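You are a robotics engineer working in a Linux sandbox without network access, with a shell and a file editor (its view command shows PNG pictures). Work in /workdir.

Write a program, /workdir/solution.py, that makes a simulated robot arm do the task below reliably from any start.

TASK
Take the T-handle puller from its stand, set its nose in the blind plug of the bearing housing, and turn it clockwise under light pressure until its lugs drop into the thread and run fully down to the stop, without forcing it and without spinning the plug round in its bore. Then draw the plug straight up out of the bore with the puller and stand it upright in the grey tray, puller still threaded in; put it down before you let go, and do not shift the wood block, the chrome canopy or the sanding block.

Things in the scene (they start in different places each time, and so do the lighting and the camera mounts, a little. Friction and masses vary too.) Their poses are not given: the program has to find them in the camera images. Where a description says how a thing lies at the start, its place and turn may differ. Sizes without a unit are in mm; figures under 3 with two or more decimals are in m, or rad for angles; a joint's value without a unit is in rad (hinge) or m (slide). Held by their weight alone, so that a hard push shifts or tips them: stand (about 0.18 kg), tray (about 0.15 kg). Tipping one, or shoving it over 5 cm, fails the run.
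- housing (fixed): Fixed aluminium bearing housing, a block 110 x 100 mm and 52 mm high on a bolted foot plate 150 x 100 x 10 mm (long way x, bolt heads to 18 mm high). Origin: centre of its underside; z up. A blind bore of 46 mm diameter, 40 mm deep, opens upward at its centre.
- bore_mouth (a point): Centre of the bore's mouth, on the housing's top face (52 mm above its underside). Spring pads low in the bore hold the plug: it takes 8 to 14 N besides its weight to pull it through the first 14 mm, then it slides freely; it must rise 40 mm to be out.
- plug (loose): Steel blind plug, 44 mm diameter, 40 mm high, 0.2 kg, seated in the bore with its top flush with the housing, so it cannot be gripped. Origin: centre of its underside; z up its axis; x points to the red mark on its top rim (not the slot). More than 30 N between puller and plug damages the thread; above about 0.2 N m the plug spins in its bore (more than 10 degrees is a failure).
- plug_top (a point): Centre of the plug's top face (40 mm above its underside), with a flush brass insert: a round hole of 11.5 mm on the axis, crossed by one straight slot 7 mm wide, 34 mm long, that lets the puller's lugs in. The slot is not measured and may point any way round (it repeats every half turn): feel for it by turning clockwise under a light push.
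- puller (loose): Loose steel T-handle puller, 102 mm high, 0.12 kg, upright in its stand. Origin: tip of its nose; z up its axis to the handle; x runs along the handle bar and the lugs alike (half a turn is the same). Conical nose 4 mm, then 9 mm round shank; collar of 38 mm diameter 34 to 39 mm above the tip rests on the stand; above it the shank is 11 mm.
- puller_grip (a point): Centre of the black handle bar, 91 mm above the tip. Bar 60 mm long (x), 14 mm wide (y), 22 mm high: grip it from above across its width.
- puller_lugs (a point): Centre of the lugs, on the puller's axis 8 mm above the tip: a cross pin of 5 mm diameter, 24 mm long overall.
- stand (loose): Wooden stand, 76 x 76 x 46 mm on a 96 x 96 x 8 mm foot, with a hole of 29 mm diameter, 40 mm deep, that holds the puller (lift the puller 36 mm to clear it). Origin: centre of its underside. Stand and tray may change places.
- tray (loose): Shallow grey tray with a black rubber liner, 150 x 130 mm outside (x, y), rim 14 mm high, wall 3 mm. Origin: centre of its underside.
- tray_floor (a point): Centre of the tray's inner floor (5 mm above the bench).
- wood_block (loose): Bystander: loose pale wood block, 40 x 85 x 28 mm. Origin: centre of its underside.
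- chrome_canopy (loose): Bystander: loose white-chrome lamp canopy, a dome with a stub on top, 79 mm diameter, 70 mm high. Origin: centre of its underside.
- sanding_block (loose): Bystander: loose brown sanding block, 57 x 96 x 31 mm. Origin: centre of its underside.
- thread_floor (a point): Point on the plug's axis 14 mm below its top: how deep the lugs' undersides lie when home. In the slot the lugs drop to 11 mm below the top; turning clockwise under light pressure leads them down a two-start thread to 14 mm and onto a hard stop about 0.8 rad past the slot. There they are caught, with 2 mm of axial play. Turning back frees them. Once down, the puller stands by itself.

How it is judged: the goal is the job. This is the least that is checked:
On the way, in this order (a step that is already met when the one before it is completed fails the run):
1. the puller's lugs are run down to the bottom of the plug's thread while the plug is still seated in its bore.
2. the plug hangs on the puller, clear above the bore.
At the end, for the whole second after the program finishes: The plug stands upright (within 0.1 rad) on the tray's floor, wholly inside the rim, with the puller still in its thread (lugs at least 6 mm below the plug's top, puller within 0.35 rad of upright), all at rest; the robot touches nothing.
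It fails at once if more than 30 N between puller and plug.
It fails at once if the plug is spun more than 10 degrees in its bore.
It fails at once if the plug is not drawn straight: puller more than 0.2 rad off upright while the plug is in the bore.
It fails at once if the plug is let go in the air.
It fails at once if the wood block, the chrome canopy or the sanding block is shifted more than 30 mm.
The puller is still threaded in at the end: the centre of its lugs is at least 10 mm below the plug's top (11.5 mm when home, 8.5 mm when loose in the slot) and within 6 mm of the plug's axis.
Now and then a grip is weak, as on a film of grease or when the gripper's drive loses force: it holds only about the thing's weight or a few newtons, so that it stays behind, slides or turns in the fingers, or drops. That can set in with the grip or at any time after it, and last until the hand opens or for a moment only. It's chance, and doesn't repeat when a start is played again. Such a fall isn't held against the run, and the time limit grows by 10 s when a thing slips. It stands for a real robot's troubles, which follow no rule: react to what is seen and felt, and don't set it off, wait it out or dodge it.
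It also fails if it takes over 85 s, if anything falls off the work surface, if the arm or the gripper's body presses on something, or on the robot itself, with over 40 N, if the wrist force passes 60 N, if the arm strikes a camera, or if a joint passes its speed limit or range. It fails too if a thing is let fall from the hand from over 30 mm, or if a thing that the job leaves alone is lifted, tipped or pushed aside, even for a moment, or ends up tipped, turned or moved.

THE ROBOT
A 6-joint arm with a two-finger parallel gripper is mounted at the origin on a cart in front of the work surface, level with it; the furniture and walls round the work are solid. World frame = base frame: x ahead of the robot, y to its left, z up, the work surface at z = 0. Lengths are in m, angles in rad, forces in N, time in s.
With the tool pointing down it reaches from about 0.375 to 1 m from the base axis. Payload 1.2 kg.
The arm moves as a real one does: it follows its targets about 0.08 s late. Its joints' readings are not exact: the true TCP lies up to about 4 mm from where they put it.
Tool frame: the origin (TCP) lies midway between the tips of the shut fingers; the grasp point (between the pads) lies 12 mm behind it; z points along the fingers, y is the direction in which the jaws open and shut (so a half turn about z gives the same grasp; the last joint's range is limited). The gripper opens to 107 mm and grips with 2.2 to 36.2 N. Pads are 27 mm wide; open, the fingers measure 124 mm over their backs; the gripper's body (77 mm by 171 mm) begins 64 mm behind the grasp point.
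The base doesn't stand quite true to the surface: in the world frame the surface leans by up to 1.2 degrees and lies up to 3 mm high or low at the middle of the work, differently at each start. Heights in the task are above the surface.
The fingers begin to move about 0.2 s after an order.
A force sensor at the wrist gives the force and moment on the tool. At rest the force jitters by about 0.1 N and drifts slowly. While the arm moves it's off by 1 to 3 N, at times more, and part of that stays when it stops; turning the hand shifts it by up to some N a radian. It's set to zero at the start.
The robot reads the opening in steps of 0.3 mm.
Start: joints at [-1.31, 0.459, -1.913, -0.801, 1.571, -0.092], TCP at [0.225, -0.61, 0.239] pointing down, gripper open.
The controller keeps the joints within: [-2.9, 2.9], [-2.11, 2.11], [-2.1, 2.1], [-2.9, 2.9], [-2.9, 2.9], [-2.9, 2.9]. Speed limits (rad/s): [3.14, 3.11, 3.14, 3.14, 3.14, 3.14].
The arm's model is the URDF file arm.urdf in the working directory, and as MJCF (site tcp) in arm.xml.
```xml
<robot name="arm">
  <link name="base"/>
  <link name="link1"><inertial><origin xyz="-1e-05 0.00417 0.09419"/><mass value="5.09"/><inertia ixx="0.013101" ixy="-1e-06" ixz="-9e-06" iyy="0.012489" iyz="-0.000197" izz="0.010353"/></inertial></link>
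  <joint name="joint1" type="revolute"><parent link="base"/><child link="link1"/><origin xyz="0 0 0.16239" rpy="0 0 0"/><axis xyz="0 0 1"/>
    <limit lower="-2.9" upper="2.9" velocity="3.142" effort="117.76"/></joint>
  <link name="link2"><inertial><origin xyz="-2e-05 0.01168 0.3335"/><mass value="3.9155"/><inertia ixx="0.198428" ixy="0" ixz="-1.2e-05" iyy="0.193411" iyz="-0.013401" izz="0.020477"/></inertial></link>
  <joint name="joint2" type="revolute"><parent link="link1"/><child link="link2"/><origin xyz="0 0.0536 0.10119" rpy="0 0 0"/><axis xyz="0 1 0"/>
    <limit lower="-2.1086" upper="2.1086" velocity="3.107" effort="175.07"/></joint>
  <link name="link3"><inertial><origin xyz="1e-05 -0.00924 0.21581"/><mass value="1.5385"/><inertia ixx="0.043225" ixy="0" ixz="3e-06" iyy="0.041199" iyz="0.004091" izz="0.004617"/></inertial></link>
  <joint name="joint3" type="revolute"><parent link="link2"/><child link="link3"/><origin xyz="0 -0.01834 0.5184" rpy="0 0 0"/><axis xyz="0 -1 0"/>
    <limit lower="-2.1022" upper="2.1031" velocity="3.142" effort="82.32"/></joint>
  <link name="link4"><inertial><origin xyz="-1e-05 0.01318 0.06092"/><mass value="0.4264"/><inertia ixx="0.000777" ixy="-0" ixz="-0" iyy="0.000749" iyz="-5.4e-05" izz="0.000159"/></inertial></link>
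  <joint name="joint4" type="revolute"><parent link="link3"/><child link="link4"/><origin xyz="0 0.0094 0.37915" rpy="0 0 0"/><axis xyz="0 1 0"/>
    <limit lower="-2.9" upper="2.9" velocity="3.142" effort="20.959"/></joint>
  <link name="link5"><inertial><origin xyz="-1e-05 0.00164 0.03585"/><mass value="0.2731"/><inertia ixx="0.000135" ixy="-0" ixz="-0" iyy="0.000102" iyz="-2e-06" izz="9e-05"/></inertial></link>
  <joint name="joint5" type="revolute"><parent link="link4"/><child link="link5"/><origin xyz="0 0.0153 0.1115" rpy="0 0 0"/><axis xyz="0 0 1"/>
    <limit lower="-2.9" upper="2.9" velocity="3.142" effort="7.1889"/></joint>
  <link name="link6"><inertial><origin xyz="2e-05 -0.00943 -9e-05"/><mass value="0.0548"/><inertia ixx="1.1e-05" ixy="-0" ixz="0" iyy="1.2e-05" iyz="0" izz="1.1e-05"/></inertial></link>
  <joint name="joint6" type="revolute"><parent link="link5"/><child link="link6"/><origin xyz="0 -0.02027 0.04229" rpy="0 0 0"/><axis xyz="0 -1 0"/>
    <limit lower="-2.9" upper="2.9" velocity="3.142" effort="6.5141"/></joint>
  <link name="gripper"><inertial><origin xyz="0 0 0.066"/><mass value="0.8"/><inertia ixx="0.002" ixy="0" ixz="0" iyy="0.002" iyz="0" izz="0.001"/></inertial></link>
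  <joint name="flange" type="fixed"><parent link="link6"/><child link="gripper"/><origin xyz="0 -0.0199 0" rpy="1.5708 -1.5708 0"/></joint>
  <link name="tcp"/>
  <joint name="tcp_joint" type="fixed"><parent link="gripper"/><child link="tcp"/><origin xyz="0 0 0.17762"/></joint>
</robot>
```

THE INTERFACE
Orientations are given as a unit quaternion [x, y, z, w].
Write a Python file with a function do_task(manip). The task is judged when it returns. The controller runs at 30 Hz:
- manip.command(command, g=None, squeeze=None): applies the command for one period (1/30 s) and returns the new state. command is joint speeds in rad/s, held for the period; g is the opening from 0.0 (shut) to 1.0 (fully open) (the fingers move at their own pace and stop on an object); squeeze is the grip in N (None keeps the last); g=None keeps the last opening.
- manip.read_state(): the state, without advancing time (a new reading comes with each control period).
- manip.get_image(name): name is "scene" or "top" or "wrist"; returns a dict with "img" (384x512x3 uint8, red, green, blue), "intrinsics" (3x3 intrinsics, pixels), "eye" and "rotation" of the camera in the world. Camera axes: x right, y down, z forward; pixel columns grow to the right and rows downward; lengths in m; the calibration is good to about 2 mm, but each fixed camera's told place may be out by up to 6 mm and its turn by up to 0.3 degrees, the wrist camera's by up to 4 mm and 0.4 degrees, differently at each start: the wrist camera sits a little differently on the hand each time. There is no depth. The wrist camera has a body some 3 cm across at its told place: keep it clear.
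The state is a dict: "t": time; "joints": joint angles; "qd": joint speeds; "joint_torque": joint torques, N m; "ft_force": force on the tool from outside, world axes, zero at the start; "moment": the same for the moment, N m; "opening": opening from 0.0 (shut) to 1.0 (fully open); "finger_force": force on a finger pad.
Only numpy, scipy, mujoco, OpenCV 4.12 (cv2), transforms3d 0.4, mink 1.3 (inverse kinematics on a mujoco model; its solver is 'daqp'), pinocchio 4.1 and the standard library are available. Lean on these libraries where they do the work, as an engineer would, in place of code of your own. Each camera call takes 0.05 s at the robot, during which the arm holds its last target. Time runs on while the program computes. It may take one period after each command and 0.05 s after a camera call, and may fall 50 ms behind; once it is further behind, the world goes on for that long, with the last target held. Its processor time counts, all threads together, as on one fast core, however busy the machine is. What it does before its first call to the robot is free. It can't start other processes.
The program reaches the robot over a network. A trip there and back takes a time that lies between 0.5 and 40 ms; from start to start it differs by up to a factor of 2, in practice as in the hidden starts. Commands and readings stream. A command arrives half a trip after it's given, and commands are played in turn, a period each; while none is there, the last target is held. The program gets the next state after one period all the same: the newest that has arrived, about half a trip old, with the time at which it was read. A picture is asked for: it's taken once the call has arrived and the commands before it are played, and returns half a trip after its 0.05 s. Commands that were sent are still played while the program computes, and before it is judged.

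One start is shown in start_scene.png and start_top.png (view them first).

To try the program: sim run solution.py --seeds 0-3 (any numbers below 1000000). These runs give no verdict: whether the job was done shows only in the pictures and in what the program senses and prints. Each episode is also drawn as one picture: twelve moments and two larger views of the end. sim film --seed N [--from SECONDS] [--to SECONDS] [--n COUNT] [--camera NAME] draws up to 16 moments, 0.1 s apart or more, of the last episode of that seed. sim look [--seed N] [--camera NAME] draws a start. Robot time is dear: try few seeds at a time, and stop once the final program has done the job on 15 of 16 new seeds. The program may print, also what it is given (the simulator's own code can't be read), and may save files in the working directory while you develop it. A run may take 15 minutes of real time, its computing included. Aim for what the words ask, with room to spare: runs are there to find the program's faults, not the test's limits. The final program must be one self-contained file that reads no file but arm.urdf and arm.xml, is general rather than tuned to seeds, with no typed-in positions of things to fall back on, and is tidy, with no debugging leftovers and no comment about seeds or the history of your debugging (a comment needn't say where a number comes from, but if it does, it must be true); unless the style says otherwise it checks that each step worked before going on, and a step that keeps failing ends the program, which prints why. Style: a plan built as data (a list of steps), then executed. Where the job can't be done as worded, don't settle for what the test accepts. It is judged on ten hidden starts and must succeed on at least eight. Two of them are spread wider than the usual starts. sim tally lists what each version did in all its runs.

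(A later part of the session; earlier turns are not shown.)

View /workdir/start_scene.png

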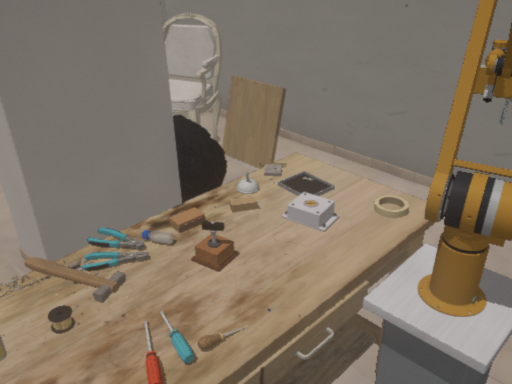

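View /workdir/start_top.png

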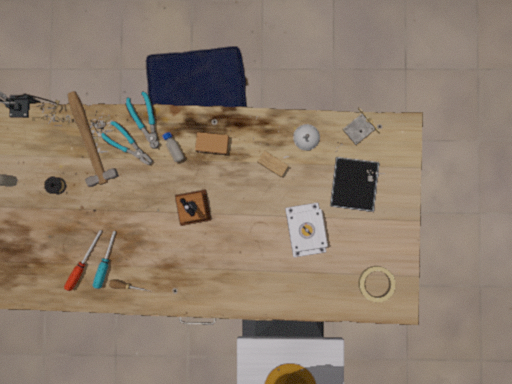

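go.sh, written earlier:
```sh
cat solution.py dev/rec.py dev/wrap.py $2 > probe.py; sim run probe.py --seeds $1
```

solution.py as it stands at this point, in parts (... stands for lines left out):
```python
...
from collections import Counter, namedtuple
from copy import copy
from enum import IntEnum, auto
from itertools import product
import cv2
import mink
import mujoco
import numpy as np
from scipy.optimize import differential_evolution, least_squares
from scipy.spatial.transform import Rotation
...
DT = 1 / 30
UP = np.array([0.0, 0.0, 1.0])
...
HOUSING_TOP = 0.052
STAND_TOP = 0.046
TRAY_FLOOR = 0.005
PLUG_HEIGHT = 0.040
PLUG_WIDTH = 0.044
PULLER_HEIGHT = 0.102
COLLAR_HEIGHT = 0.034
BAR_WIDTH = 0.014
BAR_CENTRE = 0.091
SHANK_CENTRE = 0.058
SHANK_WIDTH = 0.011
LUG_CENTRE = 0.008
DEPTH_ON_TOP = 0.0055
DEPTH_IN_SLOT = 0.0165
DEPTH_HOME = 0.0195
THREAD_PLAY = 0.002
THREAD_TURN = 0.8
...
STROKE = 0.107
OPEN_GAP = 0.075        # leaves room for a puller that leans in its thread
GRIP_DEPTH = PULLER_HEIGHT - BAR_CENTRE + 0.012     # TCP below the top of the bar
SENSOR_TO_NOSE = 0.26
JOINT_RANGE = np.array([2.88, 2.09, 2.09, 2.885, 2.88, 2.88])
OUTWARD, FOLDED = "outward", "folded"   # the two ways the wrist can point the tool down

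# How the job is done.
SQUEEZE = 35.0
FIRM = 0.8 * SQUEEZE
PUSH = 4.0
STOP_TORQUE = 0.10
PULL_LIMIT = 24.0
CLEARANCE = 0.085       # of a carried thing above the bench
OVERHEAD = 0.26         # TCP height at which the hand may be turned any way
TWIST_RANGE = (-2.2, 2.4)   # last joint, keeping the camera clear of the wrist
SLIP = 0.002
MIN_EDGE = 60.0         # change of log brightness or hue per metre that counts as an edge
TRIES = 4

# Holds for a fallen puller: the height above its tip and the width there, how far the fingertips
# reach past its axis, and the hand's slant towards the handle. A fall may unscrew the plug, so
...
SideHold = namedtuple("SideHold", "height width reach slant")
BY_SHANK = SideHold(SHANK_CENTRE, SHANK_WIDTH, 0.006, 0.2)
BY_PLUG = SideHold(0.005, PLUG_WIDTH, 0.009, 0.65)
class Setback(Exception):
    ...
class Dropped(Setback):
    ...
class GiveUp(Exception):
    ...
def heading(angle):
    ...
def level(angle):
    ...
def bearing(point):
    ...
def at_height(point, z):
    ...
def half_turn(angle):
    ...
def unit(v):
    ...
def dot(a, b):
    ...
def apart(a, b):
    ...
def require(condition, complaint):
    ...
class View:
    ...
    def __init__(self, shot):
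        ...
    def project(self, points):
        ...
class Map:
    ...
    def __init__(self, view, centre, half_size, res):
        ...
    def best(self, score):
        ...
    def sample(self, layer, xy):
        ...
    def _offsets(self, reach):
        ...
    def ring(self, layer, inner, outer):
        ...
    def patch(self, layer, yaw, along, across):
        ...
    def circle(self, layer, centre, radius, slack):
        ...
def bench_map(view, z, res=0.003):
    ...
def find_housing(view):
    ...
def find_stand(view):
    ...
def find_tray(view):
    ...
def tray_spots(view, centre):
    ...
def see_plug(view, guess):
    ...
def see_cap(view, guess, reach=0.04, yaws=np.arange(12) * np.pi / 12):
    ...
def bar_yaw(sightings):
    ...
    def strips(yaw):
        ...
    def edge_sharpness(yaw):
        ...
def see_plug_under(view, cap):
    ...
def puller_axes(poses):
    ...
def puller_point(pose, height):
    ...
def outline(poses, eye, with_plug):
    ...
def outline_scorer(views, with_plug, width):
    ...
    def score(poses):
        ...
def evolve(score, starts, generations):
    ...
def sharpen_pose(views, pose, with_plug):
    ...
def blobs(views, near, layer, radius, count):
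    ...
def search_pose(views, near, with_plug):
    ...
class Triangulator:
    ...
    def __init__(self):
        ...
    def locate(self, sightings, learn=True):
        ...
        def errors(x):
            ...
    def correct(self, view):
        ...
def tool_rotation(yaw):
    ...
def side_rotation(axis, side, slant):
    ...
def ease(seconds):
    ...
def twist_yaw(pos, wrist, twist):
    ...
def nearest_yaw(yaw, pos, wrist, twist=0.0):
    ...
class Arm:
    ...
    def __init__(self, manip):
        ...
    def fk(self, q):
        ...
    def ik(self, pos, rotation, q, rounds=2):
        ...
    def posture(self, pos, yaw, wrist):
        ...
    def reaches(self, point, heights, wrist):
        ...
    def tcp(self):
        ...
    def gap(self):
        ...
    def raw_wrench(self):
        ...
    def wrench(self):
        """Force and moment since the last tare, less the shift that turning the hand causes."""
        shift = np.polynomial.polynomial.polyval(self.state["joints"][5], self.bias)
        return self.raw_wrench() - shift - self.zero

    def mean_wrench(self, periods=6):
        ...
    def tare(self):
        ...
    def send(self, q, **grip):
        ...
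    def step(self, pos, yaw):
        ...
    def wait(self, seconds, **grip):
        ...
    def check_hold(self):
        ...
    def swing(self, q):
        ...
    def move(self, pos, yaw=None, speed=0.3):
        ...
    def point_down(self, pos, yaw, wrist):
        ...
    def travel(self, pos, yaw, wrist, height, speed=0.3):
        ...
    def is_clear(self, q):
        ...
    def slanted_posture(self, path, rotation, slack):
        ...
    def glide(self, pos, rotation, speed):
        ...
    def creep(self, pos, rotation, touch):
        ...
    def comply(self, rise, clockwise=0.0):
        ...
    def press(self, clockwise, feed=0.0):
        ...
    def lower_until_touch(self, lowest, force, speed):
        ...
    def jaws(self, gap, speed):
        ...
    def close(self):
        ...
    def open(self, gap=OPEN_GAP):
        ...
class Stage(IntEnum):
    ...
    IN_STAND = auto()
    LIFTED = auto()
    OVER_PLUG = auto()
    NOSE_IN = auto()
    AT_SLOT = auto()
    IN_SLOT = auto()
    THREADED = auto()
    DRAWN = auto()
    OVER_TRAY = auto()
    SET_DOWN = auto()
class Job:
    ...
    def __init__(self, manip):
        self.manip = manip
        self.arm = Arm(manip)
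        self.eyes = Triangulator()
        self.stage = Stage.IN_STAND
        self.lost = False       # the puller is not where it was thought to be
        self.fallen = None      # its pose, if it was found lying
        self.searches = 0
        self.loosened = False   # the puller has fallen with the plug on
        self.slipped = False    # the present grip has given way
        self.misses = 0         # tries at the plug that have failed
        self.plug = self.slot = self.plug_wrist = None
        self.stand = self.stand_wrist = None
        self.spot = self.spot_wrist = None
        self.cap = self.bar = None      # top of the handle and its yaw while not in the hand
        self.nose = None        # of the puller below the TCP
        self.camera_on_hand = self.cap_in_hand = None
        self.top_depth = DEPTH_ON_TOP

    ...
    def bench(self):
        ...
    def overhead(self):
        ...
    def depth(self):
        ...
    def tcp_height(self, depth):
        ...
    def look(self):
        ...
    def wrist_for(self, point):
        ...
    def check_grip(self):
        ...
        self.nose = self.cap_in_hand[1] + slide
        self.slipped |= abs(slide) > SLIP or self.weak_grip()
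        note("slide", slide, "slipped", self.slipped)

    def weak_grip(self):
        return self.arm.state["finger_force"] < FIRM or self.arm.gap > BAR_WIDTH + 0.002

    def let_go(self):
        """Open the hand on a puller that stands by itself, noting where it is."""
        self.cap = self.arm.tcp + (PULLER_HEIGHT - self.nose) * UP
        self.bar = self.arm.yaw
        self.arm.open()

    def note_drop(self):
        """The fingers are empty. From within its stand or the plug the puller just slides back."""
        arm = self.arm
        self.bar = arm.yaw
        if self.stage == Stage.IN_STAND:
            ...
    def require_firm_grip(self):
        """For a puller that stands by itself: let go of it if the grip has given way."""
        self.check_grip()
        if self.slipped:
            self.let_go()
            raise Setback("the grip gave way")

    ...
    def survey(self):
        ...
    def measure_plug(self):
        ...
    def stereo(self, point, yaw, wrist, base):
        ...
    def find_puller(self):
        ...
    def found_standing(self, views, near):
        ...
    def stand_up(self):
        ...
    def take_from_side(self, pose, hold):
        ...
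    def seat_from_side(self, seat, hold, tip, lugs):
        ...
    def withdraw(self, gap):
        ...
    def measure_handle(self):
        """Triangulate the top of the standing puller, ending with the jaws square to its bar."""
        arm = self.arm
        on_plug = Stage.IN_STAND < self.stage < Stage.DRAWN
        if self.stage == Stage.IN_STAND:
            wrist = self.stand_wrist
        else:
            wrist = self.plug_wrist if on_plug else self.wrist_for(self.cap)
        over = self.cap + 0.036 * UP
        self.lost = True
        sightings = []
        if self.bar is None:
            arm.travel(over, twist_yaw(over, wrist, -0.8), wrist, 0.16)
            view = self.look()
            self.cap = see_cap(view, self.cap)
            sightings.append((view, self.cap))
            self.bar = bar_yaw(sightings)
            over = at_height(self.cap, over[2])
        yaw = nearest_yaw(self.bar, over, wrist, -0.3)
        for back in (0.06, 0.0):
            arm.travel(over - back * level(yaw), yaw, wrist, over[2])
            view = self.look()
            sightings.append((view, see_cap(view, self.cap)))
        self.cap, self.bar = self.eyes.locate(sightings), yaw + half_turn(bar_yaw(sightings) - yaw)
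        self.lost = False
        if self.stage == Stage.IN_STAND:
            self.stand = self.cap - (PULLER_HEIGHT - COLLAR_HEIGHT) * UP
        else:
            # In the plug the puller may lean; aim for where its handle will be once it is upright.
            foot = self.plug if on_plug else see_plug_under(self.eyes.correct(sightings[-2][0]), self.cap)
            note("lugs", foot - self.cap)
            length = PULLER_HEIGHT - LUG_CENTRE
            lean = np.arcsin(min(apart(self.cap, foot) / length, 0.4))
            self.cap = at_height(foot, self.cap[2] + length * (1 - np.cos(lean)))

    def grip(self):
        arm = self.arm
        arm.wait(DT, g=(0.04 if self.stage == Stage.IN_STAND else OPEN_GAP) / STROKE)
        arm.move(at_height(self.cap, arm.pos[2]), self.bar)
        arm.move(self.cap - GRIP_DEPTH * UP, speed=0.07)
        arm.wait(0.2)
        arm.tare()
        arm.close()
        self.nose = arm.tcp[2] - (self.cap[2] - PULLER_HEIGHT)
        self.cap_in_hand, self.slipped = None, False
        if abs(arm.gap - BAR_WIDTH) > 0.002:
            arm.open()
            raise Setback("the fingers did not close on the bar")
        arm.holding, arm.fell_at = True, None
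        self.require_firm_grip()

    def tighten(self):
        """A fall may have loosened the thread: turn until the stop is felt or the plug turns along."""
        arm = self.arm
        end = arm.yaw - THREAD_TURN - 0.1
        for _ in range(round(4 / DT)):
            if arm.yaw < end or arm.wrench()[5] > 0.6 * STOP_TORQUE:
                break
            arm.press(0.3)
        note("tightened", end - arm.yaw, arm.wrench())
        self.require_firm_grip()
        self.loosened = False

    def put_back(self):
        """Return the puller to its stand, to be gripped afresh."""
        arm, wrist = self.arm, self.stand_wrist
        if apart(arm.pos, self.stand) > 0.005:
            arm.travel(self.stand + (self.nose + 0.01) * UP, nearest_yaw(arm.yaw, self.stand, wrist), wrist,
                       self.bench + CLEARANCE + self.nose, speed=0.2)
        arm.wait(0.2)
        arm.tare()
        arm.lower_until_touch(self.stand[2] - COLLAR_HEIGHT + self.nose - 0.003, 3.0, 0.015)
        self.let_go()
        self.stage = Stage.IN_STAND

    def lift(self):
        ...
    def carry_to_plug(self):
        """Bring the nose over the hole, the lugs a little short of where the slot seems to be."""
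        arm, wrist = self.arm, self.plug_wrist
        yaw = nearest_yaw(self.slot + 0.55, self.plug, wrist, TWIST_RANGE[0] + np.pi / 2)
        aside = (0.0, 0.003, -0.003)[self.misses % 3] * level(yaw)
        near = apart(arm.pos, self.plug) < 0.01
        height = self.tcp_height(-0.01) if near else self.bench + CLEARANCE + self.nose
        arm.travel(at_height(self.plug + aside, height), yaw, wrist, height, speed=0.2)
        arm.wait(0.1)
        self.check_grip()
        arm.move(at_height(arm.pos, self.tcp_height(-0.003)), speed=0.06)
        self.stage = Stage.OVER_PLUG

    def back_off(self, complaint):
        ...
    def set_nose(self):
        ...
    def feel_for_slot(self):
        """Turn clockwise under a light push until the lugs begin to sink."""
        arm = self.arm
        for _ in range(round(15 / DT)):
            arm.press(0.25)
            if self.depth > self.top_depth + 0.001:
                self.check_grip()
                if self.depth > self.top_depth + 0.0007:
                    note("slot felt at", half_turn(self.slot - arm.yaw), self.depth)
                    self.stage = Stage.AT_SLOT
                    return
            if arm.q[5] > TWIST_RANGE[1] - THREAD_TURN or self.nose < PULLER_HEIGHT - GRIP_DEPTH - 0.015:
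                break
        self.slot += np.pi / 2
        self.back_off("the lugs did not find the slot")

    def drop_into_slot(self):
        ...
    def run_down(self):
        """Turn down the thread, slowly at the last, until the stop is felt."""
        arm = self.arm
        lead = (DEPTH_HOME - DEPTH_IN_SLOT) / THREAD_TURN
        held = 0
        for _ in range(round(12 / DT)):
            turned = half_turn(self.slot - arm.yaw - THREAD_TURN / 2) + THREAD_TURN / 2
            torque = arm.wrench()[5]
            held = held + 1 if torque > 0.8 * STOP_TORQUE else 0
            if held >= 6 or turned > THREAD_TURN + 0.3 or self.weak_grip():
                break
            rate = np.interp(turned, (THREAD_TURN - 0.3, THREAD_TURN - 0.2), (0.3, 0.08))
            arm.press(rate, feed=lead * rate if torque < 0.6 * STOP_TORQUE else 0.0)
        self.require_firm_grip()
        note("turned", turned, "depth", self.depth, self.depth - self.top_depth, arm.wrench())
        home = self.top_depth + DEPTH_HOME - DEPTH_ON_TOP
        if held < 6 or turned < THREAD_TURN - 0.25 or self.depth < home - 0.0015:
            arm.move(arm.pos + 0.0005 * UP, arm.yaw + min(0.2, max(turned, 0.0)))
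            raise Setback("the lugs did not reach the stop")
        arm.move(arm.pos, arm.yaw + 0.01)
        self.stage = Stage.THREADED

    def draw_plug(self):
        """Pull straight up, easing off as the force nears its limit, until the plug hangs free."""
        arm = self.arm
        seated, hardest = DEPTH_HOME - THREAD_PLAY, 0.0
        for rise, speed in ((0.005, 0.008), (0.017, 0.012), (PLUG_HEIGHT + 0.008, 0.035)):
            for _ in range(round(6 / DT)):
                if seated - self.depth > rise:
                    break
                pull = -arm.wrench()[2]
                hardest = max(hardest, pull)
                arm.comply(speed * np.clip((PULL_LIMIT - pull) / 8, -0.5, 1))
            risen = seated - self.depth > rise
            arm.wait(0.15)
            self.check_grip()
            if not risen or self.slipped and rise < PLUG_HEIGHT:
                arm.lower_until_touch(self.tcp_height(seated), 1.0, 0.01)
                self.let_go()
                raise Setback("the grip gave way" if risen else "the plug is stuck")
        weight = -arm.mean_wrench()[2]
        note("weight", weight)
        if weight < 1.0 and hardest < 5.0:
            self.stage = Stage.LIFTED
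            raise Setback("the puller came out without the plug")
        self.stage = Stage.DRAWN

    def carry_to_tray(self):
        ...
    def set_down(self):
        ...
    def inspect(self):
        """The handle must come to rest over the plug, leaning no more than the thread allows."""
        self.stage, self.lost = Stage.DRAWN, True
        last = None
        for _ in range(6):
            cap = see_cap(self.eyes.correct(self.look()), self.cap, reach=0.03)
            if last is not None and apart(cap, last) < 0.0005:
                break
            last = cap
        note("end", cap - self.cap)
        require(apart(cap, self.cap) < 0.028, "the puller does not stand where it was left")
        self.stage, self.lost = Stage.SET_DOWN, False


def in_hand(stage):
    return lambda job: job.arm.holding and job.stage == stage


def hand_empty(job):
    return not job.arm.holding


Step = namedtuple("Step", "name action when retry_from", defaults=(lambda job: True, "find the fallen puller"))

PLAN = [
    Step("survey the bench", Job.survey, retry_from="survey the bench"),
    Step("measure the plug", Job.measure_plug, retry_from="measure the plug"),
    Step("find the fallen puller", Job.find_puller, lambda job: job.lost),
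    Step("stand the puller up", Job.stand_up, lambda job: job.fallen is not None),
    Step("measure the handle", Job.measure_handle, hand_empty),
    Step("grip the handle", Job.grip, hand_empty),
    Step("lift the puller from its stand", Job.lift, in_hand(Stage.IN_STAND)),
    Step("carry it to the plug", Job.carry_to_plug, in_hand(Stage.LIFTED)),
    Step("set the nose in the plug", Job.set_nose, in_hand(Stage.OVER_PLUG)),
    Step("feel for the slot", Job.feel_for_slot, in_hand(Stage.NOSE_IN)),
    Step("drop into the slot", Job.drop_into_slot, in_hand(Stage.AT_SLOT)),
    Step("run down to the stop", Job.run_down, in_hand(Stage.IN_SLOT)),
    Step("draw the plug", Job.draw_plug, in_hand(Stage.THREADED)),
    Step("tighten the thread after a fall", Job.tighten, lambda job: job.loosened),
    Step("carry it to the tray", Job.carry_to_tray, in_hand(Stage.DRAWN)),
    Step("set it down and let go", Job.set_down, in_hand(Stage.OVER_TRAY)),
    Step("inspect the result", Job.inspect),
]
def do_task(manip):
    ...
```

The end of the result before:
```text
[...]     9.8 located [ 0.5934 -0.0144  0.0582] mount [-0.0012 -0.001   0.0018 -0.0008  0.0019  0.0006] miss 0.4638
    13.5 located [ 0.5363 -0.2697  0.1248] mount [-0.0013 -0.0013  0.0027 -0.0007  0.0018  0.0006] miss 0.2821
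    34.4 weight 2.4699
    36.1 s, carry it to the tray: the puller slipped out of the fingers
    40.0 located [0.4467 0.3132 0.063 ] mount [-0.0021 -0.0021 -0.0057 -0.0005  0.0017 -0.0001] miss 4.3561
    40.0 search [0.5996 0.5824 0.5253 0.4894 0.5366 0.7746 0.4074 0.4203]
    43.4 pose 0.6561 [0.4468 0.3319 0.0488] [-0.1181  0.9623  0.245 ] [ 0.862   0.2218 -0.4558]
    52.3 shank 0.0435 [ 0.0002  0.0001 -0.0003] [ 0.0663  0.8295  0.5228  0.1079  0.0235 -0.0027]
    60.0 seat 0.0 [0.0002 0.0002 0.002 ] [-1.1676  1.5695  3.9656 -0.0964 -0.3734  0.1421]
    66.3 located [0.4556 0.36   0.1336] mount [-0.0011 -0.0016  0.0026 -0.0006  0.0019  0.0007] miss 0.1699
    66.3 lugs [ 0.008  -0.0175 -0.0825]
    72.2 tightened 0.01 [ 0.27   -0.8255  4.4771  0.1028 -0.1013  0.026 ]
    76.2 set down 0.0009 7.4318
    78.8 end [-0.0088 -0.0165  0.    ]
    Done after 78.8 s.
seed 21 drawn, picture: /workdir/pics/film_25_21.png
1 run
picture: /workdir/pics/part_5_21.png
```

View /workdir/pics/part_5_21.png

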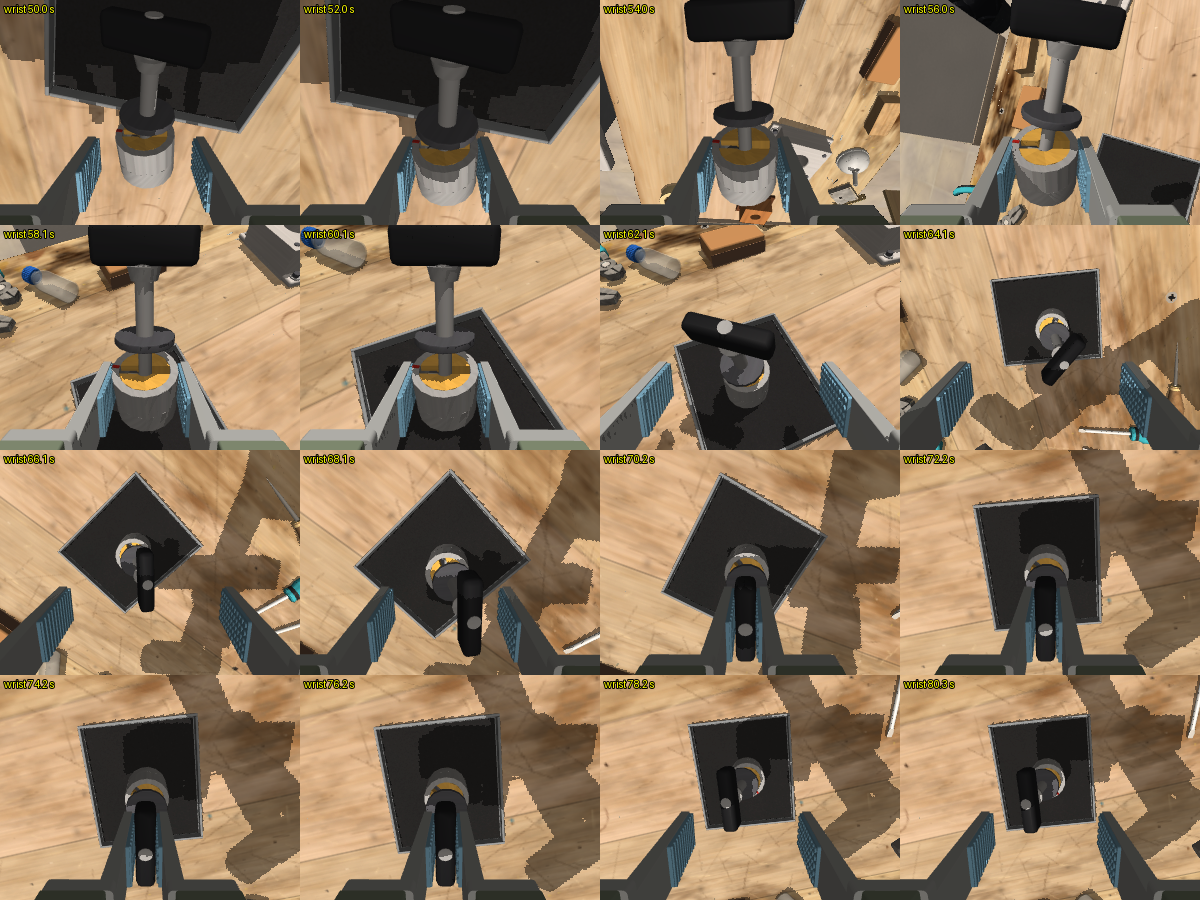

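```bash
cd /workdir; python3 - <<'E'
exec(open('dev/ed.py').read())
rep('''    def let_go(self):
        """Open the hand on a puller that stands by itself, noting where it is."""
        self.cap = self.arm.tcp + (PULLER_HEIGHT - self.nose) * UP
        self.bar = self.arm.yaw
        self.arm.open()
''','''    def let_go(self, gap=OPEN_GAP):
        """Open the hand on a puller that stands by itself, noting where it is."""
        self.cap = self.arm.tcp + (PULLER_HEIGHT - self.nose) * UP
        self.bar = self.arm.yaw
        self.caged = gap < OPEN_GAP
        self.arm.open(gap)

    def let_go_to_regrip(self):
        """Part the fingers only a little, to keep the puller upright; fully, if that was tried last time."""
        self.regrips += 1
        self.let_go(BAR_WIDTH + 0.012 if self.regrips % 2 else OPEN_GAP)
''')
rep('''            self.let_go()
            raise Setback("the grip gave way")''','''            self.let_go_to_regrip()
            raise Setback("the grip gave way")''')
rep("        self.searches = 0\n","        self.searches = self.regrips = 0\n        self.caged = False      # the puller stands between the slightly parted fingers\n")
rep('''        arm.wait(DT, g=(0.04 if self.stage == Stage.IN_STAND else OPEN_GAP) / STROKE)
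''','''        if not self.caged:
            arm.wait(DT, g=(0.04 if self.stage == Stage.IN_STAND else OPEN_GAP) / STROKE)
''')
rep("self.cap_in_hand, self.slipped = None, False","self.cap_in_hand, self.slipped, self.caged = None, False, False")
rep('Job.measure_handle, hand_empty)','Job.measure_handle, lambda job: not job.arm.holding and not job.caged)')
rep('Job.grip, hand_empty)','Job.grip, lambda job: not job.arm.holding)')
between("def hand_empty(job):","Step = named","")
rep("                if seated - self.depth > rise:\n","                if seated - self.depth > rise or self.weak_grip():\n")
rep('''            if not risen or self.slipped and rise < PLUG_HEIGHT:
                arm.lower_until_touch(self.tcp_height(seated), 1.0, 0.01)
                self.let_go()
                raise Setback("the grip gave way" if risen else "the plug is stuck")''','''            if self.slipped or not risen:
                arm.lower_until_touch(self.tcp_height(seated), 1.0, 0.01)
                self.check_grip()
                self.let_go_to_regrip()
                raise Setback("the grip gave way" if self.slipped else "the plug did not come up")''')
rep("self.depth < home - 0.0015","self.depth < home - 0.004")
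rep("end = arm.yaw - THREAD_TURN - 0.1\n        for _ in range(round(4 / DT))","end = arm.yaw - THREAD_TURN - 0.4\n        for _ in range(round(5 / DT))")
between("            if arm.q[5] > TWIST_RANGE[1] - THREAD_TURN","        self.back_off(\"the lugs did not find",'''            if arm.q[5] > JOINT_RANGE[5] - THREAD_TURN - 0.3:
                # Not where it seemed to be: the next try sweeps from the start of the joint's range.
                self.slot = twist_yaw(self.plug, self.plug_wrist, TWIST_RANGE[0] + 0.05) - RUN_UP
                break
            if self.nose < PULLER_HEIGHT - GRIP_DEPTH - 0.015:
                break
''')
rep("self.slot + 0.55","self.slot + RUN_UP")
rep("STOP_TORQUE = 0.10\n","RUN_UP = 0.55           # turn before the slot at which the feeling for it starts\nSTOP_TORQUE = 0.10\n")
rep('polyval(self.state["joints"][5], self.bias)','polyval(np.clip(self.state["joints"][5], *TWIST_RANGE), self.bias)')
rep("over = self.cap + 0.036 * UP\n        self.lost = True","over = self.cap + (0.036 + 0.015 * (self.searches % 3)) * UP\n        self.lost = True")
rep('''            last = cap
''','''            last = cap
        else:
            raise Setback("the puller does not come to rest")
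''')
rep("# last joint, keeping the camera clear of the wrist","# the part of the last joint's range used at the plug")
save()
E
cat > dev/t12.py <<'E'
exec(open('dev/t5.py').read().split('for P in')[0])
bad=0;low=9
for r0,r1 in ((.64,.45),(.64,.62),(.76,.45),(.76,.62),(.72,.70),(.65,.69)):
  for t0 in (-2.2,-1,0,1,2.4):
    for t1 in (-2.2,-1,0,1,2.4):
      p0=np.array([r0,0,.26]);p1=np.array([r1*.9,r1*.436,.26])
      q0=a.posture(p0,twist_yaw(p0,OUTWARD,t0),OUTWARD);q1=a.posture(p1,twist_yaw(p1,FOLDED,t1),FOLDED)
      assert abs(q1[5]-t1)<.2 and abs(q0[5]-t0)<.2 and q0[4]>0>q1[4],(q0,q1)
      for q in np.linspace(q0,q1,25):
        p,R=a.fk(q); low=min(low,(p+.1*R[:,2])[2])
        if not a.is_clear(q): bad+=1; print(r0,r1,t0,t1,q)
print(bad,low)
E
python3 dev/t12.py | tail -8; sh dev/go.sh 5 dev/i_w.py | grep -v "saved\|slide"; sed -n '/^class Stage/,$p' solution.py
```

```text
0 0.14148429254573075
seed 5: ran (54.28 s, 0.36 s of it while the program computed)
  peaks (forces smoothed over 0.04 s; joint_speed as a share of its limit): {'wrist_N': 12.54, 'joint_speed': 0.77}
  printed:
    0.0 survey [ 0.543 -0.014  0.052] [0.558 0.235 0.046] [ 0.512 -0.28   0.005] folded folded folded
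    9.8 located [ 0.5449 -0.0135  0.0504] mount [-0.002  -0.0009  0.0001 -0.0013  0.003   0.0009] miss 0.3141
    13.8 located [0.5654 0.2327 0.1176] mount [-0.0009 -0.0006  0.0002 -0.0014  0.0034  0.001 ] miss 0.3121
    22.0 depth 0.0051 [-0.2673  0.0337  4.6742  0.0021  0.0248 -0.0053]
    23.7 slot felt at -0.1667 0.0061
    25.6 depth 0.0164 [ 0.2115  0.089   2.7273 -0.0132 -0.0444 -0.0001]
    26.3 s, drop into the slot: the grip gave way
    28.8 s, run down to the stop: the grip gave way
    30.9 located [0.5547 0.0027 0.1345] mount [-0.0009 -0.0005  0.0002 -0.0014  0.0034  0.001 ] miss 0.0144
    30.9 lugs [-0.0098 -0.0162 -0.0841]
    38.7 turned 0.8399 depth 0.0184 0.0133 [-0.8299 -0.4835  5.9778 -0.1635  0.1895  0.1022]
    39.7 s, draw the plug: the grip gave way
    44.5 weight 3.0441
    50.3 set down -0.0031 6.5403
    52.8 end [ 0.0167 -0.0018  0.    ]
    Done after 52.8 s.
seed 5 drawn, picture: /workdir/pics/film_26_5.png
1 run
class Stage(IntEnum):
    """How far the puller has come."""
    IN_STAND = auto()
    LIFTED = auto()
    OVER_PLUG = auto()
    NOSE_IN = auto()
    AT_SLOT = auto()
    IN_SLOT = auto()
    THREADED = auto()
    DRAWN = auto()
    OVER_TRAY = auto()
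    SET_DOWN = auto()


class Job:
    """What is known of the scene, and the steps that act on it."""

    def __init__(self, manip):
        self.manip = manip
        self.arm = Arm(manip)
        self.eyes = Triangulator()
        self.stage = Stage.IN_STAND
        self.lost = False       # the puller is not where it was thought to be
        self.fallen = None      # its pose, if it was found lying
        self.searches = self.regrips = 0
        self.caged = False      # the puller stands between the slightly parted fingers
        self.loosened = False   # the puller has fallen with the plug on
        self.slipped = False    # the present grip has given way
        self.misses = 0         # tries at the plug that have failed
        self.plug = self.slot = self.plug_wrist = None
        self.stand = self.stand_wrist = None
        self.spot = self.spot_wrist = None
        self.cap = self.bar = None      # top of the handle and its yaw while not in the hand
        self.nose = None        # of the puller below the TCP
        self.camera_on_hand = self.cap_in_hand = None
        self.top_depth = DEPTH_ON_TOP

    # What the steps share.

    @property
    def bench(self):
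        return self.plug[2] - HOUSING_TOP

    @property
    def overhead(self):
        return self.bench + OVERHEAD

    @property
    def depth(self):
        return self.plug[2] - (self.arm.tcp[2] - self.nose)

    def tcp_height(self, depth):
        return self.plug[2] - depth + self.nose

    def look(self):
        self.arm.wait(0.3)
        return View(self.manip.get_image("wrist"))

    def wrist_for(self, point):
        """The present wrist posture if it reaches down to a handle at the point, else the other."""
        if self.arm.reaches(point, (0.1,), self.arm.wrist):
            return self.arm.wrist
        return FOLDED if self.arm.wrist == OUTWARD else OUTWARD

    def check_grip(self):
        """See how far the puller has slid between the fingers, and allow for it."""
        arm = self.arm
        arm.check_hold()
        view = View(self.manip.get_image("wrist"))
        view.eye, view.R = self.camera_on_hand
        view = self.eyes.correct(view)
        try:
            cap = see_cap(view, (PULLER_HEIGHT - self.nose) * UP, (0.016, 0.004), [0.0])
        except Setback:
            self.slipped |= self.cap_in_hand is not None or self.weak_grip()
            return
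        ray = cap - view.eye
        below = view.eye[0] * ray[2] / ray[0] - view.eye[2]
        if self.cap_in_hand is None:
            self.cap_in_hand = (below, self.nose)
        slide = below - self.cap_in_hand[0]
        self.nose = self.cap_in_hand[1] + slide
        self.slipped |= abs(slide) > SLIP or self.weak_grip()
        note("slide", slide, "slipped", self.slipped)

    def weak_grip(self):
        return self.arm.state["finger_force"] < FIRM or self.arm.gap > BAR_WIDTH + 0.002

    def let_go(self, gap=OPEN_GAP):
        """Open the hand on a puller that stands by itself, noting where it is."""
        self.cap = self.arm.tcp + (PULLER_HEIGHT - self.nose) * UP
        self.bar = self.arm.yaw
        self.caged = gap < OPEN_GAP
        self.arm.open(gap)

    def let_go_to_regrip(self):
        """Part the fingers only a little, to keep the puller upright; fully, if that was tried last time."""
        self.regrips += 1
        self.let_go(BAR_WIDTH + 0.012 if self.regrips % 2 else OPEN_GAP)

    def note_drop(self):
        """The fingers are empty. From within its stand or the plug the puller just slides back."""
        arm = self.arm
        self.bar = arm.yaw
        if self.stage == Stage.IN_STAND:
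            self.cap = self.stand + (PULLER_HEIGHT - COLLAR_HEIGHT) * UP
        elif self.stage in (Stage.IN_SLOT, Stage.THREADED):
            self.cap = self.plug + (PULLER_HEIGHT - DEPTH_HOME + 0.007) * UP
        else:
            onward = at_height(arm.pos - arm.fell_at, 0.0)
            self.cap, self.lost = arm.fell_at + unit(onward) * min(np.linalg.norm(onward), 0.05), True
        arm.open()

    def require_firm_grip(self):
        """For a puller that stands by itself: let go of it if the grip has given way."""
        self.check_grip()
        if self.slipped:
            self.let_go_to_regrip()
            raise Setback("the grip gave way")

    # The steps.

    def survey(self):
        arm = self.arm
        view = View(self.manip.get_image("top"))
        self.plug, self.stand = find_housing(view), find_stand(view)
        wrist_view = View(self.manip.get_image("wrist"))
        pos, rotation = arm.fk(arm.state["joints"])
        to_hand = tool_rotation(0.0) @ rotation.T
        self.camera_on_hand = to_hand @ (wrist_view.eye - pos), to_hand @ wrist_view.R
        spots = tray_spots(view, find_tray(view))
        self.cap = self.stand + (PULLER_HEIGHT - COLLAR_HEIGHT) * UP
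        options = []
        for wrist, other in ((FOLDED, OUTWARD), (OUTWARD, FOLDED)):
            if arm.reaches(self.plug, (0.105, 0.16), wrist):
                stand_wrist = wrist if arm.reaches(self.stand, (0.09, 0.11), wrist) else other
                spot = next((s for s in spots if arm.reaches(s, (0.1,), wrist)), None)
                wrist_turns = (stand_wrist != wrist) + 2 * (spot is None)
                place = (spots[0], other) if spot is None else (spot, wrist)
                options.append((wrist_turns, wrist, stand_wrist, *place))
        require(options, "the housing is out of reach")
        _, self.plug_wrist, self.stand_wrist, self.spot, self.spot_wrist = min(options, key=lambda o: o[0])
        note("survey", self.plug, self.stand, self.spot, self.plug_wrist, self.stand_wrist, self.spot_wrist)

    def measure_plug(self):
        """View the plug while the hand turns through its range, which also maps the sensor's bias."""
        arm, wrist = self.arm, self.plug_wrist
        yaws = [twist_yaw(self.plug, wrist, t) for t in np.linspace(*TWIST_RANGE[::-1], 3)]
        over = self.plug + 0.085 * UP
        arm.travel(over - 0.06 * level(yaws[0]), yaws[0], wrist, 0.2, speed=0.4)
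        view = self.look()
        centre, _ = see_plug(view, self.plug)
        sightings, slots = [(view, centre)], []
        arm.move(at_height(centre, over[2]))
        arm.record = []
        for yaw in yaws:
            arm.move(arm.pos, yaw)
            view = self.look()
            centre, slot = see_plug(view, centre)
            sightings.append((view, centre))
            slots.append(slot)
        record, arm.record = np.array(arm.record), None
        arm.bias = np.polynomial.polynomial.polyfit(record[:, 0], record[:, 1:], 5)
        measured = self.eyes.locate(sightings)
        self.spot = self.spot + measured - self.plug
        self.plug, self.slot = measured, np.angle(np.exp(2j * np.array(slots)).sum()) / 2

    def stereo(self, point, yaw, wrist, base):
        """Two wrist views, with the TCP to either side of the point."""
        views = []
        for side in (-0.5, 0.5):
            self.arm.travel(point + side * base * level(yaw + np.pi / 2), yaw, wrist, point[2])
            views.append(self.look())
        return views

    def find_puller(self):
        """Look about the place where the puller was last known to be, and decide how to go on."""
        with_plug = self.loosened = self.stage >= Stage.THREADED
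        self.arm.wait(DT, g=1.0)
        near = at_height(self.cap, self.bench)
        wrist = self.wrist_for(near)
        yaw = twist_yaw(near, wrist, (0.0, 1.5, -1.5)[self.searches % 3])
        self.searches += 1
        views = self.stereo(near + OVERHEAD * UP + 0.02 * level(yaw), yaw, wrist, 0.11)
        if not self.found_standing(views, near):
            pose = search_pose([self.eyes.correct(view) for view in views], near, with_plug)
            shank = at_height(puller_point(pose, SHANK_CENTRE), max(pose[2] + 0.07, self.bench + 0.16))
            yaw = nearest_yaw(bearing(puller_axes(pose)[2]), shank, wrist)
            views += self.stereo(shank - 0.04 * level(yaw), yaw, wrist, 0.08)
            fit, pose = sharpen_pose([self.eyes.correct(view) for view in views], pose, with_plug)
            note("pose", fit, pose[:3], puller_axes(pose)[2], puller_axes(pose)[0])
            require(fit > 0.58, "the puller is not to be seen")
            self.fallen, self.cap = pose, puller_point(pose, PULLER_HEIGHT)
        self.lost = False

    def found_standing(self, views, near):
        """Whether the puller stands somewhere from which the job can go on; if so, sets the stage."""
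        try:
            sightings = [(view, see_cap(view, near + 0.125 * UP, reach=0.13)) for view in views]
            cap = self.eyes.locate(sightings, learn=False)
        except Setback:
            return False
        depth = self.plug[2] - (cap[2] - PULLER_HEIGHT)
        over_bore = apart(cap, self.plug) < 0.025
        if cap[2] < self.bench + 0.1:
            return False
        if self.stage >= Stage.THREADED:
            self.stage = Stage.THREADED if over_bore and depth > -0.012 else Stage.DRAWN
        elif over_bore:
            self.stage = Stage.IN_SLOT if depth > DEPTH_IN_SLOT - 0.005 else Stage.LIFTED
        elif apart(cap, self.stand) < 0.025:
            self.stage = Stage.IN_STAND
        else:
            return False
        self.cap, self.bar, self.loosened = cap, bar_yaw(sightings), self.stage == Stage.DRAWN
        return True

    def stand_up(self):
        """Pick a fallen puller up from the side and stand it in its stand or, with the plug on, in the tray."""
        pose, with_plug = self.fallen, self.stage >= Stage.THREADED
        self.fallen, self.lost = None, True
        hold = BY_PLUG if with_plug else BY_SHANK
        seat = self.spot + (PLUG_HEIGHT - DEPTH_HOME) * UP if with_plug else self.stand - COLLAR_HEIGHT * UP
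        self.arm.move(at_height(self.arm.pos, self.overhead))
        try:
            tip, lugs = self.take_from_side(pose, hold)
            self.seat_from_side(seat, hold, tip, lugs)
        except Setback:
            self.withdraw(hold.width + 0.022)
            raise
        self.withdraw(STROKE)
        self.lost, self.stage = False, Stage.DRAWN if with_plug else Stage.IN_STAND

    def take_from_side(self, pose, hold):
        """Lift the fallen puller; returns its tip and the line of its lugs in the tool's frame."""
        arm = self.arm
        along, _, axis = puller_axes(pose)
        rotation = side_rotation(axis, unit(UP - axis[2] * axis), hold.slant)
        centre = puller_point(pose, hold.height)
        grasp = centre + hold.reach * rotation[:, 2]
        path = [at_height(grasp, self.overhead), grasp - 0.04 * rotation[:, 2], grasp]
        posture = arm.slanted_posture(path, rotation, slack=0.2)
        if posture is None:
            raise GiveUp("the fallen puller is out of reach")
        arm.wait(DT, g=(hold.width + 0.022) / STROKE)
        arm.swing(posture)
        arm.glide(path[1], rotation, 0.2)
        arm.creep(grasp, rotation, 4.0)
        arm.close()
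        pos, held = arm.fk(arm.state["joints"])
        note("shank", arm.gap, pos - grasp, arm.wrench())
        require(-0.003 < arm.gap - hold.width < 0.007 and arm.state["finger_force"] > FIRM,
                "no grip on the fallen puller")
        arm.glide(pos + 0.03 * UP, rotation, 0.06)
        arm.glide(path[0], rotation, 0.2)
        require(arm.gap > hold.width / 2, "the puller fell again")
        return held.T @ (centre - pos) * (1, 0, 1) - hold.height * rotation.T @ axis, rotation.T @ along

    def seat_from_side(self, seat, hold, tip, lugs):
        """Turn the puller upright, the hand on the side away from the housing, and lower its tip to the seat."""
        arm = self.arm
        away = bearing(seat) + np.sign(bearing(seat) - bearing(self.plug)) * np.pi / 2
        for slack, off in product((0.02, 0.09), (0.4, 0.2, 0.05, -0.1, -0.25, -0.4, -0.55, -0.7, -0.85, 0.6)):
            rotation = side_rotation(UP, level(away + off), hold.slant)
            place = seat - rotation @ tip
            posture = arm.slanted_posture([at_height(place, self.overhead), place + 0.1 * UP, place], rotation, slack)
            if posture is not None:
                break
        else:
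            raise GiveUp("there is no posture in which to stand the puller up")
        rotation = arm.fk(arm.ik(place, rotation, posture, rounds=10))[1]
        place = seat - rotation @ tip
        arm.swing(posture)
        require(arm.gap > hold.width / 2, "the puller fell again")
        self.cap, self.bar = seat + PULLER_HEIGHT * UP, None
        hover = 0.014 if hold is BY_PLUG else COLLAR_HEIGHT + 0.004
        # The lugs only just pass the stand's hole, so a few places along their line are tried.
        for shift in (0.0, 0.004, -0.004, 0.008, -0.008):
            target = place + shift * at_height(rotation @ lugs, 0.0)
            arm.glide(target + hover * UP, rotation, 0.15)
            touched = arm.creep(target - 0.012 * UP, rotation, 3.0)
            note("seat", shift, arm.tcp - place, arm.wrench())
            if touched and arm.tcp[2] < place[2] + 0.015:
                return
            arm.glide(arm.tcp + 0.005 * UP, rotation, 0.05)
        raise GiveUp("the puller would not go onto its seat")

    def withdraw(self, gap):
        """Open a slanted hand, back away, and point it down again over the puller."""
        arm = self.arm
        arm.open(gap)
        pos, rotation = arm.fk(arm.q)
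        back = pos - 0.05 * rotation[:, 2]
        arm.glide(back, rotation, 0.1)
        arm.glide(at_height(back, self.overhead), rotation, 0.2)
        above = at_height(self.cap, self.overhead)
        wrist = self.stand_wrist if apart(above, self.stand) < 0.02 else self.wrist_for(above)
        arm.point_down(above, twist_yaw(above, wrist, -0.8), wrist)

    def measure_handle(self):
        """Triangulate the top of the standing puller, ending with the jaws square to its bar."""
        arm = self.arm
        on_plug = Stage.IN_STAND < self.stage < Stage.DRAWN
        if self.stage == Stage.IN_STAND:
            wrist = self.stand_wrist
        else:
            wrist = self.plug_wrist if on_plug else self.wrist_for(self.cap)
        over = self.cap + (0.036 + 0.015 * (self.searches % 3)) * UP
        self.lost = True
        sightings = []
        if self.bar is None:
            arm.travel(over, twist_yaw(over, wrist, -0.8), wrist, 0.16)
            view = self.look()
            self.cap = see_cap(view, self.cap)
            sightings.append((view, self.cap))
            self.bar = bar_yaw(sightings)
            over = at_height(self.cap, over[2])
        yaw = nearest_yaw(self.bar, over, wrist, -0.3)
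        for back in (0.06, 0.0):
            arm.travel(over - back * level(yaw), yaw, wrist, over[2])
            view = self.look()
            sightings.append((view, see_cap(view, self.cap)))
        self.cap, self.bar = self.eyes.locate(sightings), yaw + half_turn(bar_yaw(sightings) - yaw)
        self.lost = False
        if self.stage == Stage.IN_STAND:
            self.stand = self.cap - (PULLER_HEIGHT - COLLAR_HEIGHT) * UP
        else:
            # In the plug the puller may lean; aim for where its handle will be once it is upright.
            foot = self.plug if on_plug else see_plug_under(self.eyes.correct(sightings[-2][0]), self.cap)
            note("lugs", foot - self.cap)
            length = PULLER_HEIGHT - LUG_CENTRE
            lean = np.arcsin(min(apart(self.cap, foot) / length, 0.4))
            self.cap = at_height(foot, self.cap[2] + length * (1 - np.cos(lean)))

    def grip(self):
        arm = self.arm
        if not self.caged:
            arm.wait(DT, g=(0.04 if self.stage == Stage.IN_STAND else OPEN_GAP) / STROKE)
        arm.move(at_height(self.cap, arm.pos[2]), self.bar)
        arm.move(self.cap - GRIP_DEPTH * UP, speed=0.07)
        arm.wait(0.2)
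        arm.tare()
        arm.close()
        self.nose = arm.tcp[2] - (self.cap[2] - PULLER_HEIGHT)
        self.cap_in_hand, self.slipped, self.caged = None, False, False
        if abs(arm.gap - BAR_WIDTH) > 0.002:
            arm.open()
            raise Setback("the fingers did not close on the bar")
        arm.holding, arm.fell_at = True, None
        self.require_firm_grip()

    def tighten(self):
        """A fall may have loosened the thread: turn until the stop is felt or the plug turns along."""
        arm = self.arm
        end = arm.yaw - THREAD_TURN - 0.4
        for _ in range(round(5 / DT)):
            if arm.yaw < end or arm.wrench()[5] > 0.6 * STOP_TORQUE:
                break
            arm.press(0.3)
        note("tightened", end - arm.yaw, arm.wrench())
        self.require_firm_grip()
        self.loosened = False

    def put_back(self):
        """Return the puller to its stand, to be gripped afresh."""
        arm, wrist = self.arm, self.stand_wrist
        if apart(arm.pos, self.stand) > 0.005:
            arm.travel(self.stand + (self.nose + 0.01) * UP, nearest_yaw(arm.yaw, self.stand, wrist), wrist,
                       self.bench + CLEARANCE + self.nose, speed=0.2)
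        arm.wait(0.2)
        arm.tare()
        arm.lower_until_touch(self.stand[2] - COLLAR_HEIGHT + self.nose - 0.003, 3.0, 0.015)
        self.let_go()
        self.stage = Stage.IN_STAND

    def lift(self):
        arm = self.arm
        for rise in (0.012, 0.03):
            arm.move(arm.pos + rise * UP, speed=0.06)
            arm.wait(0.15)
            self.check_grip()
            if self.slipped:
                self.put_back()
                raise Setback("the grip gave way")
        self.stage = Stage.LIFTED

    def carry_to_plug(self):
        """Bring the nose over the hole, the lugs a little short of where the slot seems to be."""
        arm, wrist = self.arm, self.plug_wrist
        yaw = nearest_yaw(self.slot + RUN_UP, self.plug, wrist, TWIST_RANGE[0] + np.pi / 2)
        aside = (0.0, 0.003, -0.003)[self.misses % 3] * level(yaw)
        near = apart(arm.pos, self.plug) < 0.01
        height = self.tcp_height(-0.01) if near else self.bench + CLEARANCE + self.nose
        arm.travel(at_height(self.plug + aside, height), yaw, wrist, height, speed=0.2)
        arm.wait(0.1)
        self.check_grip()
        arm.move(at_height(arm.pos, self.tcp_height(-0.003)), speed=0.06)
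        self.stage = Stage.OVER_PLUG

    def back_off(self, complaint):
        """Take the nose out of the plug for another try."""
        self.misses += 1
        for _ in range(120):
            if self.depth < -0.004:
                break
            self.arm.comply(0.008 if self.arm.wrench()[2] > -10 else 0.0)
        self.stage = Stage.LIFTED
        if self.slipped:
            self.put_back()
        raise Setback(complaint)

    def set_nose(self):
        arm = self.arm
        arm.wait(0.3)
        arm.tare()
        arm.lower_until_touch(self.tcp_height(DEPTH_ON_TOP + 0.003), 2.5, 0.005)
        for _ in range(60):
            if self.depth > DEPTH_ON_TOP - 0.001:
                break
            arm.press(0.0)
        for _ in range(6):
            arm.press(0.0)
        self.check_grip()
        self.top_depth = min(self.depth, DEPTH_ON_TOP + 0.0015)
        note("depth", self.depth, arm.wrench())
        if self.depth < DEPTH_ON_TOP - 0.002:
            self.back_off("the nose missed the hole")
        self.stage = Stage.NOSE_IN

    def feel_for_slot(self):
        """Turn clockwise under a light push until the lugs begin to sink."""
        arm = self.arm
        for _ in range(round(15 / DT)):
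            arm.press(0.25)
            if self.depth > self.top_depth + 0.001:
                self.check_grip()
                if self.depth > self.top_depth + 0.0007:
                    note("slot felt at", half_turn(self.slot - arm.yaw), self.depth)
                    self.stage = Stage.AT_SLOT
                    return
            if arm.q[5] > JOINT_RANGE[5] - THREAD_TURN - 0.3:
                # Not where it seemed to be: the next try sweeps from the start of the joint's range.
                self.slot = twist_yaw(self.plug, self.plug_wrist, TWIST_RANGE[0] + 0.05) - RUN_UP
                break
            if self.nose < PULLER_HEIGHT - GRIP_DEPTH - 0.015:
                break
        self.back_off("the lugs did not find the slot")

    def drop_into_slot(self):
        """Turn on to the middle of the slot while following the lugs down."""
        arm = self.arm
        to_go = half_turn(arm.yaw - self.slot)
        middle = arm.yaw - (to_go if -0.05 < to_go < 0.3 else 0.13)
        bottom = self.top_depth + DEPTH_IN_SLOT - DEPTH_ON_TOP
        for _ in range(round(6 / DT)):
            wrench = arm.wrench()
            if self.depth > bottom + 0.001 or self.depth > bottom - 0.0015 and wrench[2] > 2.5:
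                break
            sink = 0.007 if self.depth < bottom - 0.002 else 0.004
            turn = 0.25 if arm.yaw > middle else 0.05 if wrench[2] > PUSH else 0.0
            arm.comply(np.clip(sink * (wrench[2] - PUSH) / 3, -sink, sink),
                       turn if wrench[5] < STOP_TORQUE else -0.1)
        self.check_grip()
        note("depth", self.depth, arm.wrench())
        if self.depth < bottom - 0.003:
            self.back_off("the lugs did not drop")
        self.slot, self.stage = arm.yaw, Stage.IN_SLOT
        self.require_firm_grip()

    def run_down(self):
        """Turn down the thread, slowly at the last, until the stop is felt."""
        arm = self.arm
        lead = (DEPTH_HOME - DEPTH_IN_SLOT) / THREAD_TURN
        held = 0
        for _ in range(round(12 / DT)):
            turned = half_turn(self.slot - arm.yaw - THREAD_TURN / 2) + THREAD_TURN / 2
            torque = arm.wrench()[5]
            held = held + 1 if torque > 0.8 * STOP_TORQUE else 0
            if held >= 6 or turned > THREAD_TURN + 0.3 or self.weak_grip():
                break
            rate = np.interp(turned, (THREAD_TURN - 0.3, THREAD_TURN - 0.2), (0.3, 0.08))
            arm.press(rate, feed=lead * rate if torque < 0.6 * STOP_TORQUE else 0.0)
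        self.require_firm_grip()
        note("turned", turned, "depth", self.depth, self.depth - self.top_depth, arm.wrench())
        home = self.top_depth + DEPTH_HOME - DEPTH_ON_TOP
        if held < 6 or turned < THREAD_TURN - 0.25 or self.depth < home - 0.004:
            arm.move(arm.pos + 0.0005 * UP, arm.yaw + min(0.2, max(turned, 0.0)))
            raise Setback("the lugs did not reach the stop")
        arm.move(arm.pos, arm.yaw + 0.01)
        self.stage = Stage.THREADED

    def draw_plug(self):
        """Pull straight up, easing off as the force nears its limit, until the plug hangs free."""
        arm = self.arm
        seated, hardest = DEPTH_HOME - THREAD_PLAY, 0.0
        for rise, speed in ((0.005, 0.008), (0.017, 0.012), (PLUG_HEIGHT + 0.008, 0.035)):
            for _ in range(round(6 / DT)):
                if seated - self.depth > rise or self.weak_grip():
                    break
                pull = -arm.wrench()[2]
                hardest = max(hardest, pull)
                arm.comply(speed * np.clip((PULL_LIMIT - pull) / 8, -0.5, 1))
            risen = seated - self.depth > rise
            arm.wait(0.15)
            self.check_grip()
            if self.slipped or not risen:
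                arm.lower_until_touch(self.tcp_height(seated), 1.0, 0.01)
                self.check_grip()
                self.let_go_to_regrip()
                raise Setback("the grip gave way" if self.slipped else "the plug did not come up")
        weight = -arm.mean_wrench()[2]
        note("weight", weight)
        if weight < 1.0 and hardest < 5.0:
            self.stage = Stage.LIFTED
            raise Setback("the puller came out without the plug")
        self.stage = Stage.DRAWN

    def carry_to_tray(self):
        arm, wrist = self.arm, self.spot_wrist
        hang = self.nose + PLUG_HEIGHT - DEPTH_HOME + THREAD_PLAY
        yaw = twist_yaw(self.spot, wrist, np.clip(arm.q[5], -1.8, 1.8))
        arm.travel(self.spot + (hang + 0.035) * UP, yaw, wrist, self.bench + CLEARANCE + hang, speed=0.15)
        self.check_grip()
        self.stage = Stage.OVER_TRAY

    def set_down(self):
        arm = self.arm
        standing = self.spot[2] + self.nose + PLUG_HEIGHT - DEPTH_HOME
        arm.move(at_height(self.spot, standing + 0.014), speed=0.06)
        arm.wait(0.3)
        arm.tare()
        touched = arm.lower_until_touch(standing - 0.014, 4.5, 0.009)
        borne = arm.mean_wrench()[2]
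        note("set down", arm.tcp[2] - standing, borne)
        self.check_grip()
        require(borne > 2.0 and (touched or self.slipped), "the tray's floor was not felt")
        self.let_go()
        arm.move(self.cap + 0.036 * UP, speed=0.1)
        self.stage = Stage.SET_DOWN

    def inspect(self):
        """The handle must come to rest over the plug, leaning no more than the thread allows."""
        self.stage, self.lost = Stage.DRAWN, True
        last = None
        for _ in range(6):
            cap = see_cap(self.eyes.correct(self.look()), self.cap, reach=0.03)
            if last is not None and apart(cap, last) < 0.0005:
                break
            last = cap
        else:
            raise Setback("the puller does not come to rest")
        note("end", cap - self.cap)
        require(apart(cap, self.cap) < 0.028, "the puller does not stand where it was left")
        self.stage, self.lost = Stage.SET_DOWN, False


def in_hand(stage):
    return lambda job: job.arm.holding and job.stage == stage


Step = namedtuple("Step", "name action when retry_from", defaults=(lambda job: True, "find the fallen puller"))

PLAN = [
    Step("survey the bench", Job.survey, retry_from="survey the bench"),
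    Step("measure the plug", Job.measure_plug, retry_from="measure the plug"),
    Step("find the fallen puller", Job.find_puller, lambda job: job.lost),
    Step("stand the puller up", Job.stand_up, lambda job: job.fallen is not None),
    Step("measure the handle", Job.measure_handle, lambda job: not job.arm.holding and not job.caged),
    Step("grip the handle", Job.grip, lambda job: not job.arm.holding),
    Step("lift the puller from its stand", Job.lift, in_hand(Stage.IN_STAND)),
    Step("carry it to the plug", Job.carry_to_plug, in_hand(Stage.LIFTED)),
    Step("set the nose in the plug", Job.set_nose, in_hand(Stage.OVER_PLUG)),
    Step("feel for the slot", Job.feel_for_slot, in_hand(Stage.NOSE_IN)),
    Step("drop into the slot", Job.drop_into_slot, in_hand(Stage.AT_SLOT)),
    Step("run down to the stop", Job.run_down, in_hand(Stage.IN_SLOT)),
    Step("draw the plug", Job.draw_plug, in_hand(Stage.THREADED)),
    Step("tighten the thread after a fall", Job.tighten, lambda job: job.loosened),
    Step("carry it to the tray", Job.carry_to_tray, in_hand(Stage.DRAWN)),
    Step("set it down and let go", Job.set_down, in_hand(Stage.OVER_TRAY)),
    Step("inspect the result", Job.inspect),
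]


def do_task(manip):
    job = Job(manip)
    names = [step.name for step in PLAN]
    failures = Counter()
    index = 0
    while index < len(PLAN):
        step = PLAN[index]
        index += 1
        if not step.when(job):
            continue
        try:
            note("==", step.name)
            step.action(job)
        except Setback as setback:
            failures[step.name] += 1
            print(f"{job.arm.state['t']:.1f} s, {step.name}: {setback}")
            if failures[step.name] >= TRIES:
                print(f"Giving up: could not {step.name}.")
                return
            if isinstance(setback, Dropped):
                job.note_drop()
            index = names.index(step.retry_from)
        except GiveUp as reason:
            print(f"Giving up: {reason}.")
            return
    print(f"Done after {job.arm.state['t']:.1f} s.")
```

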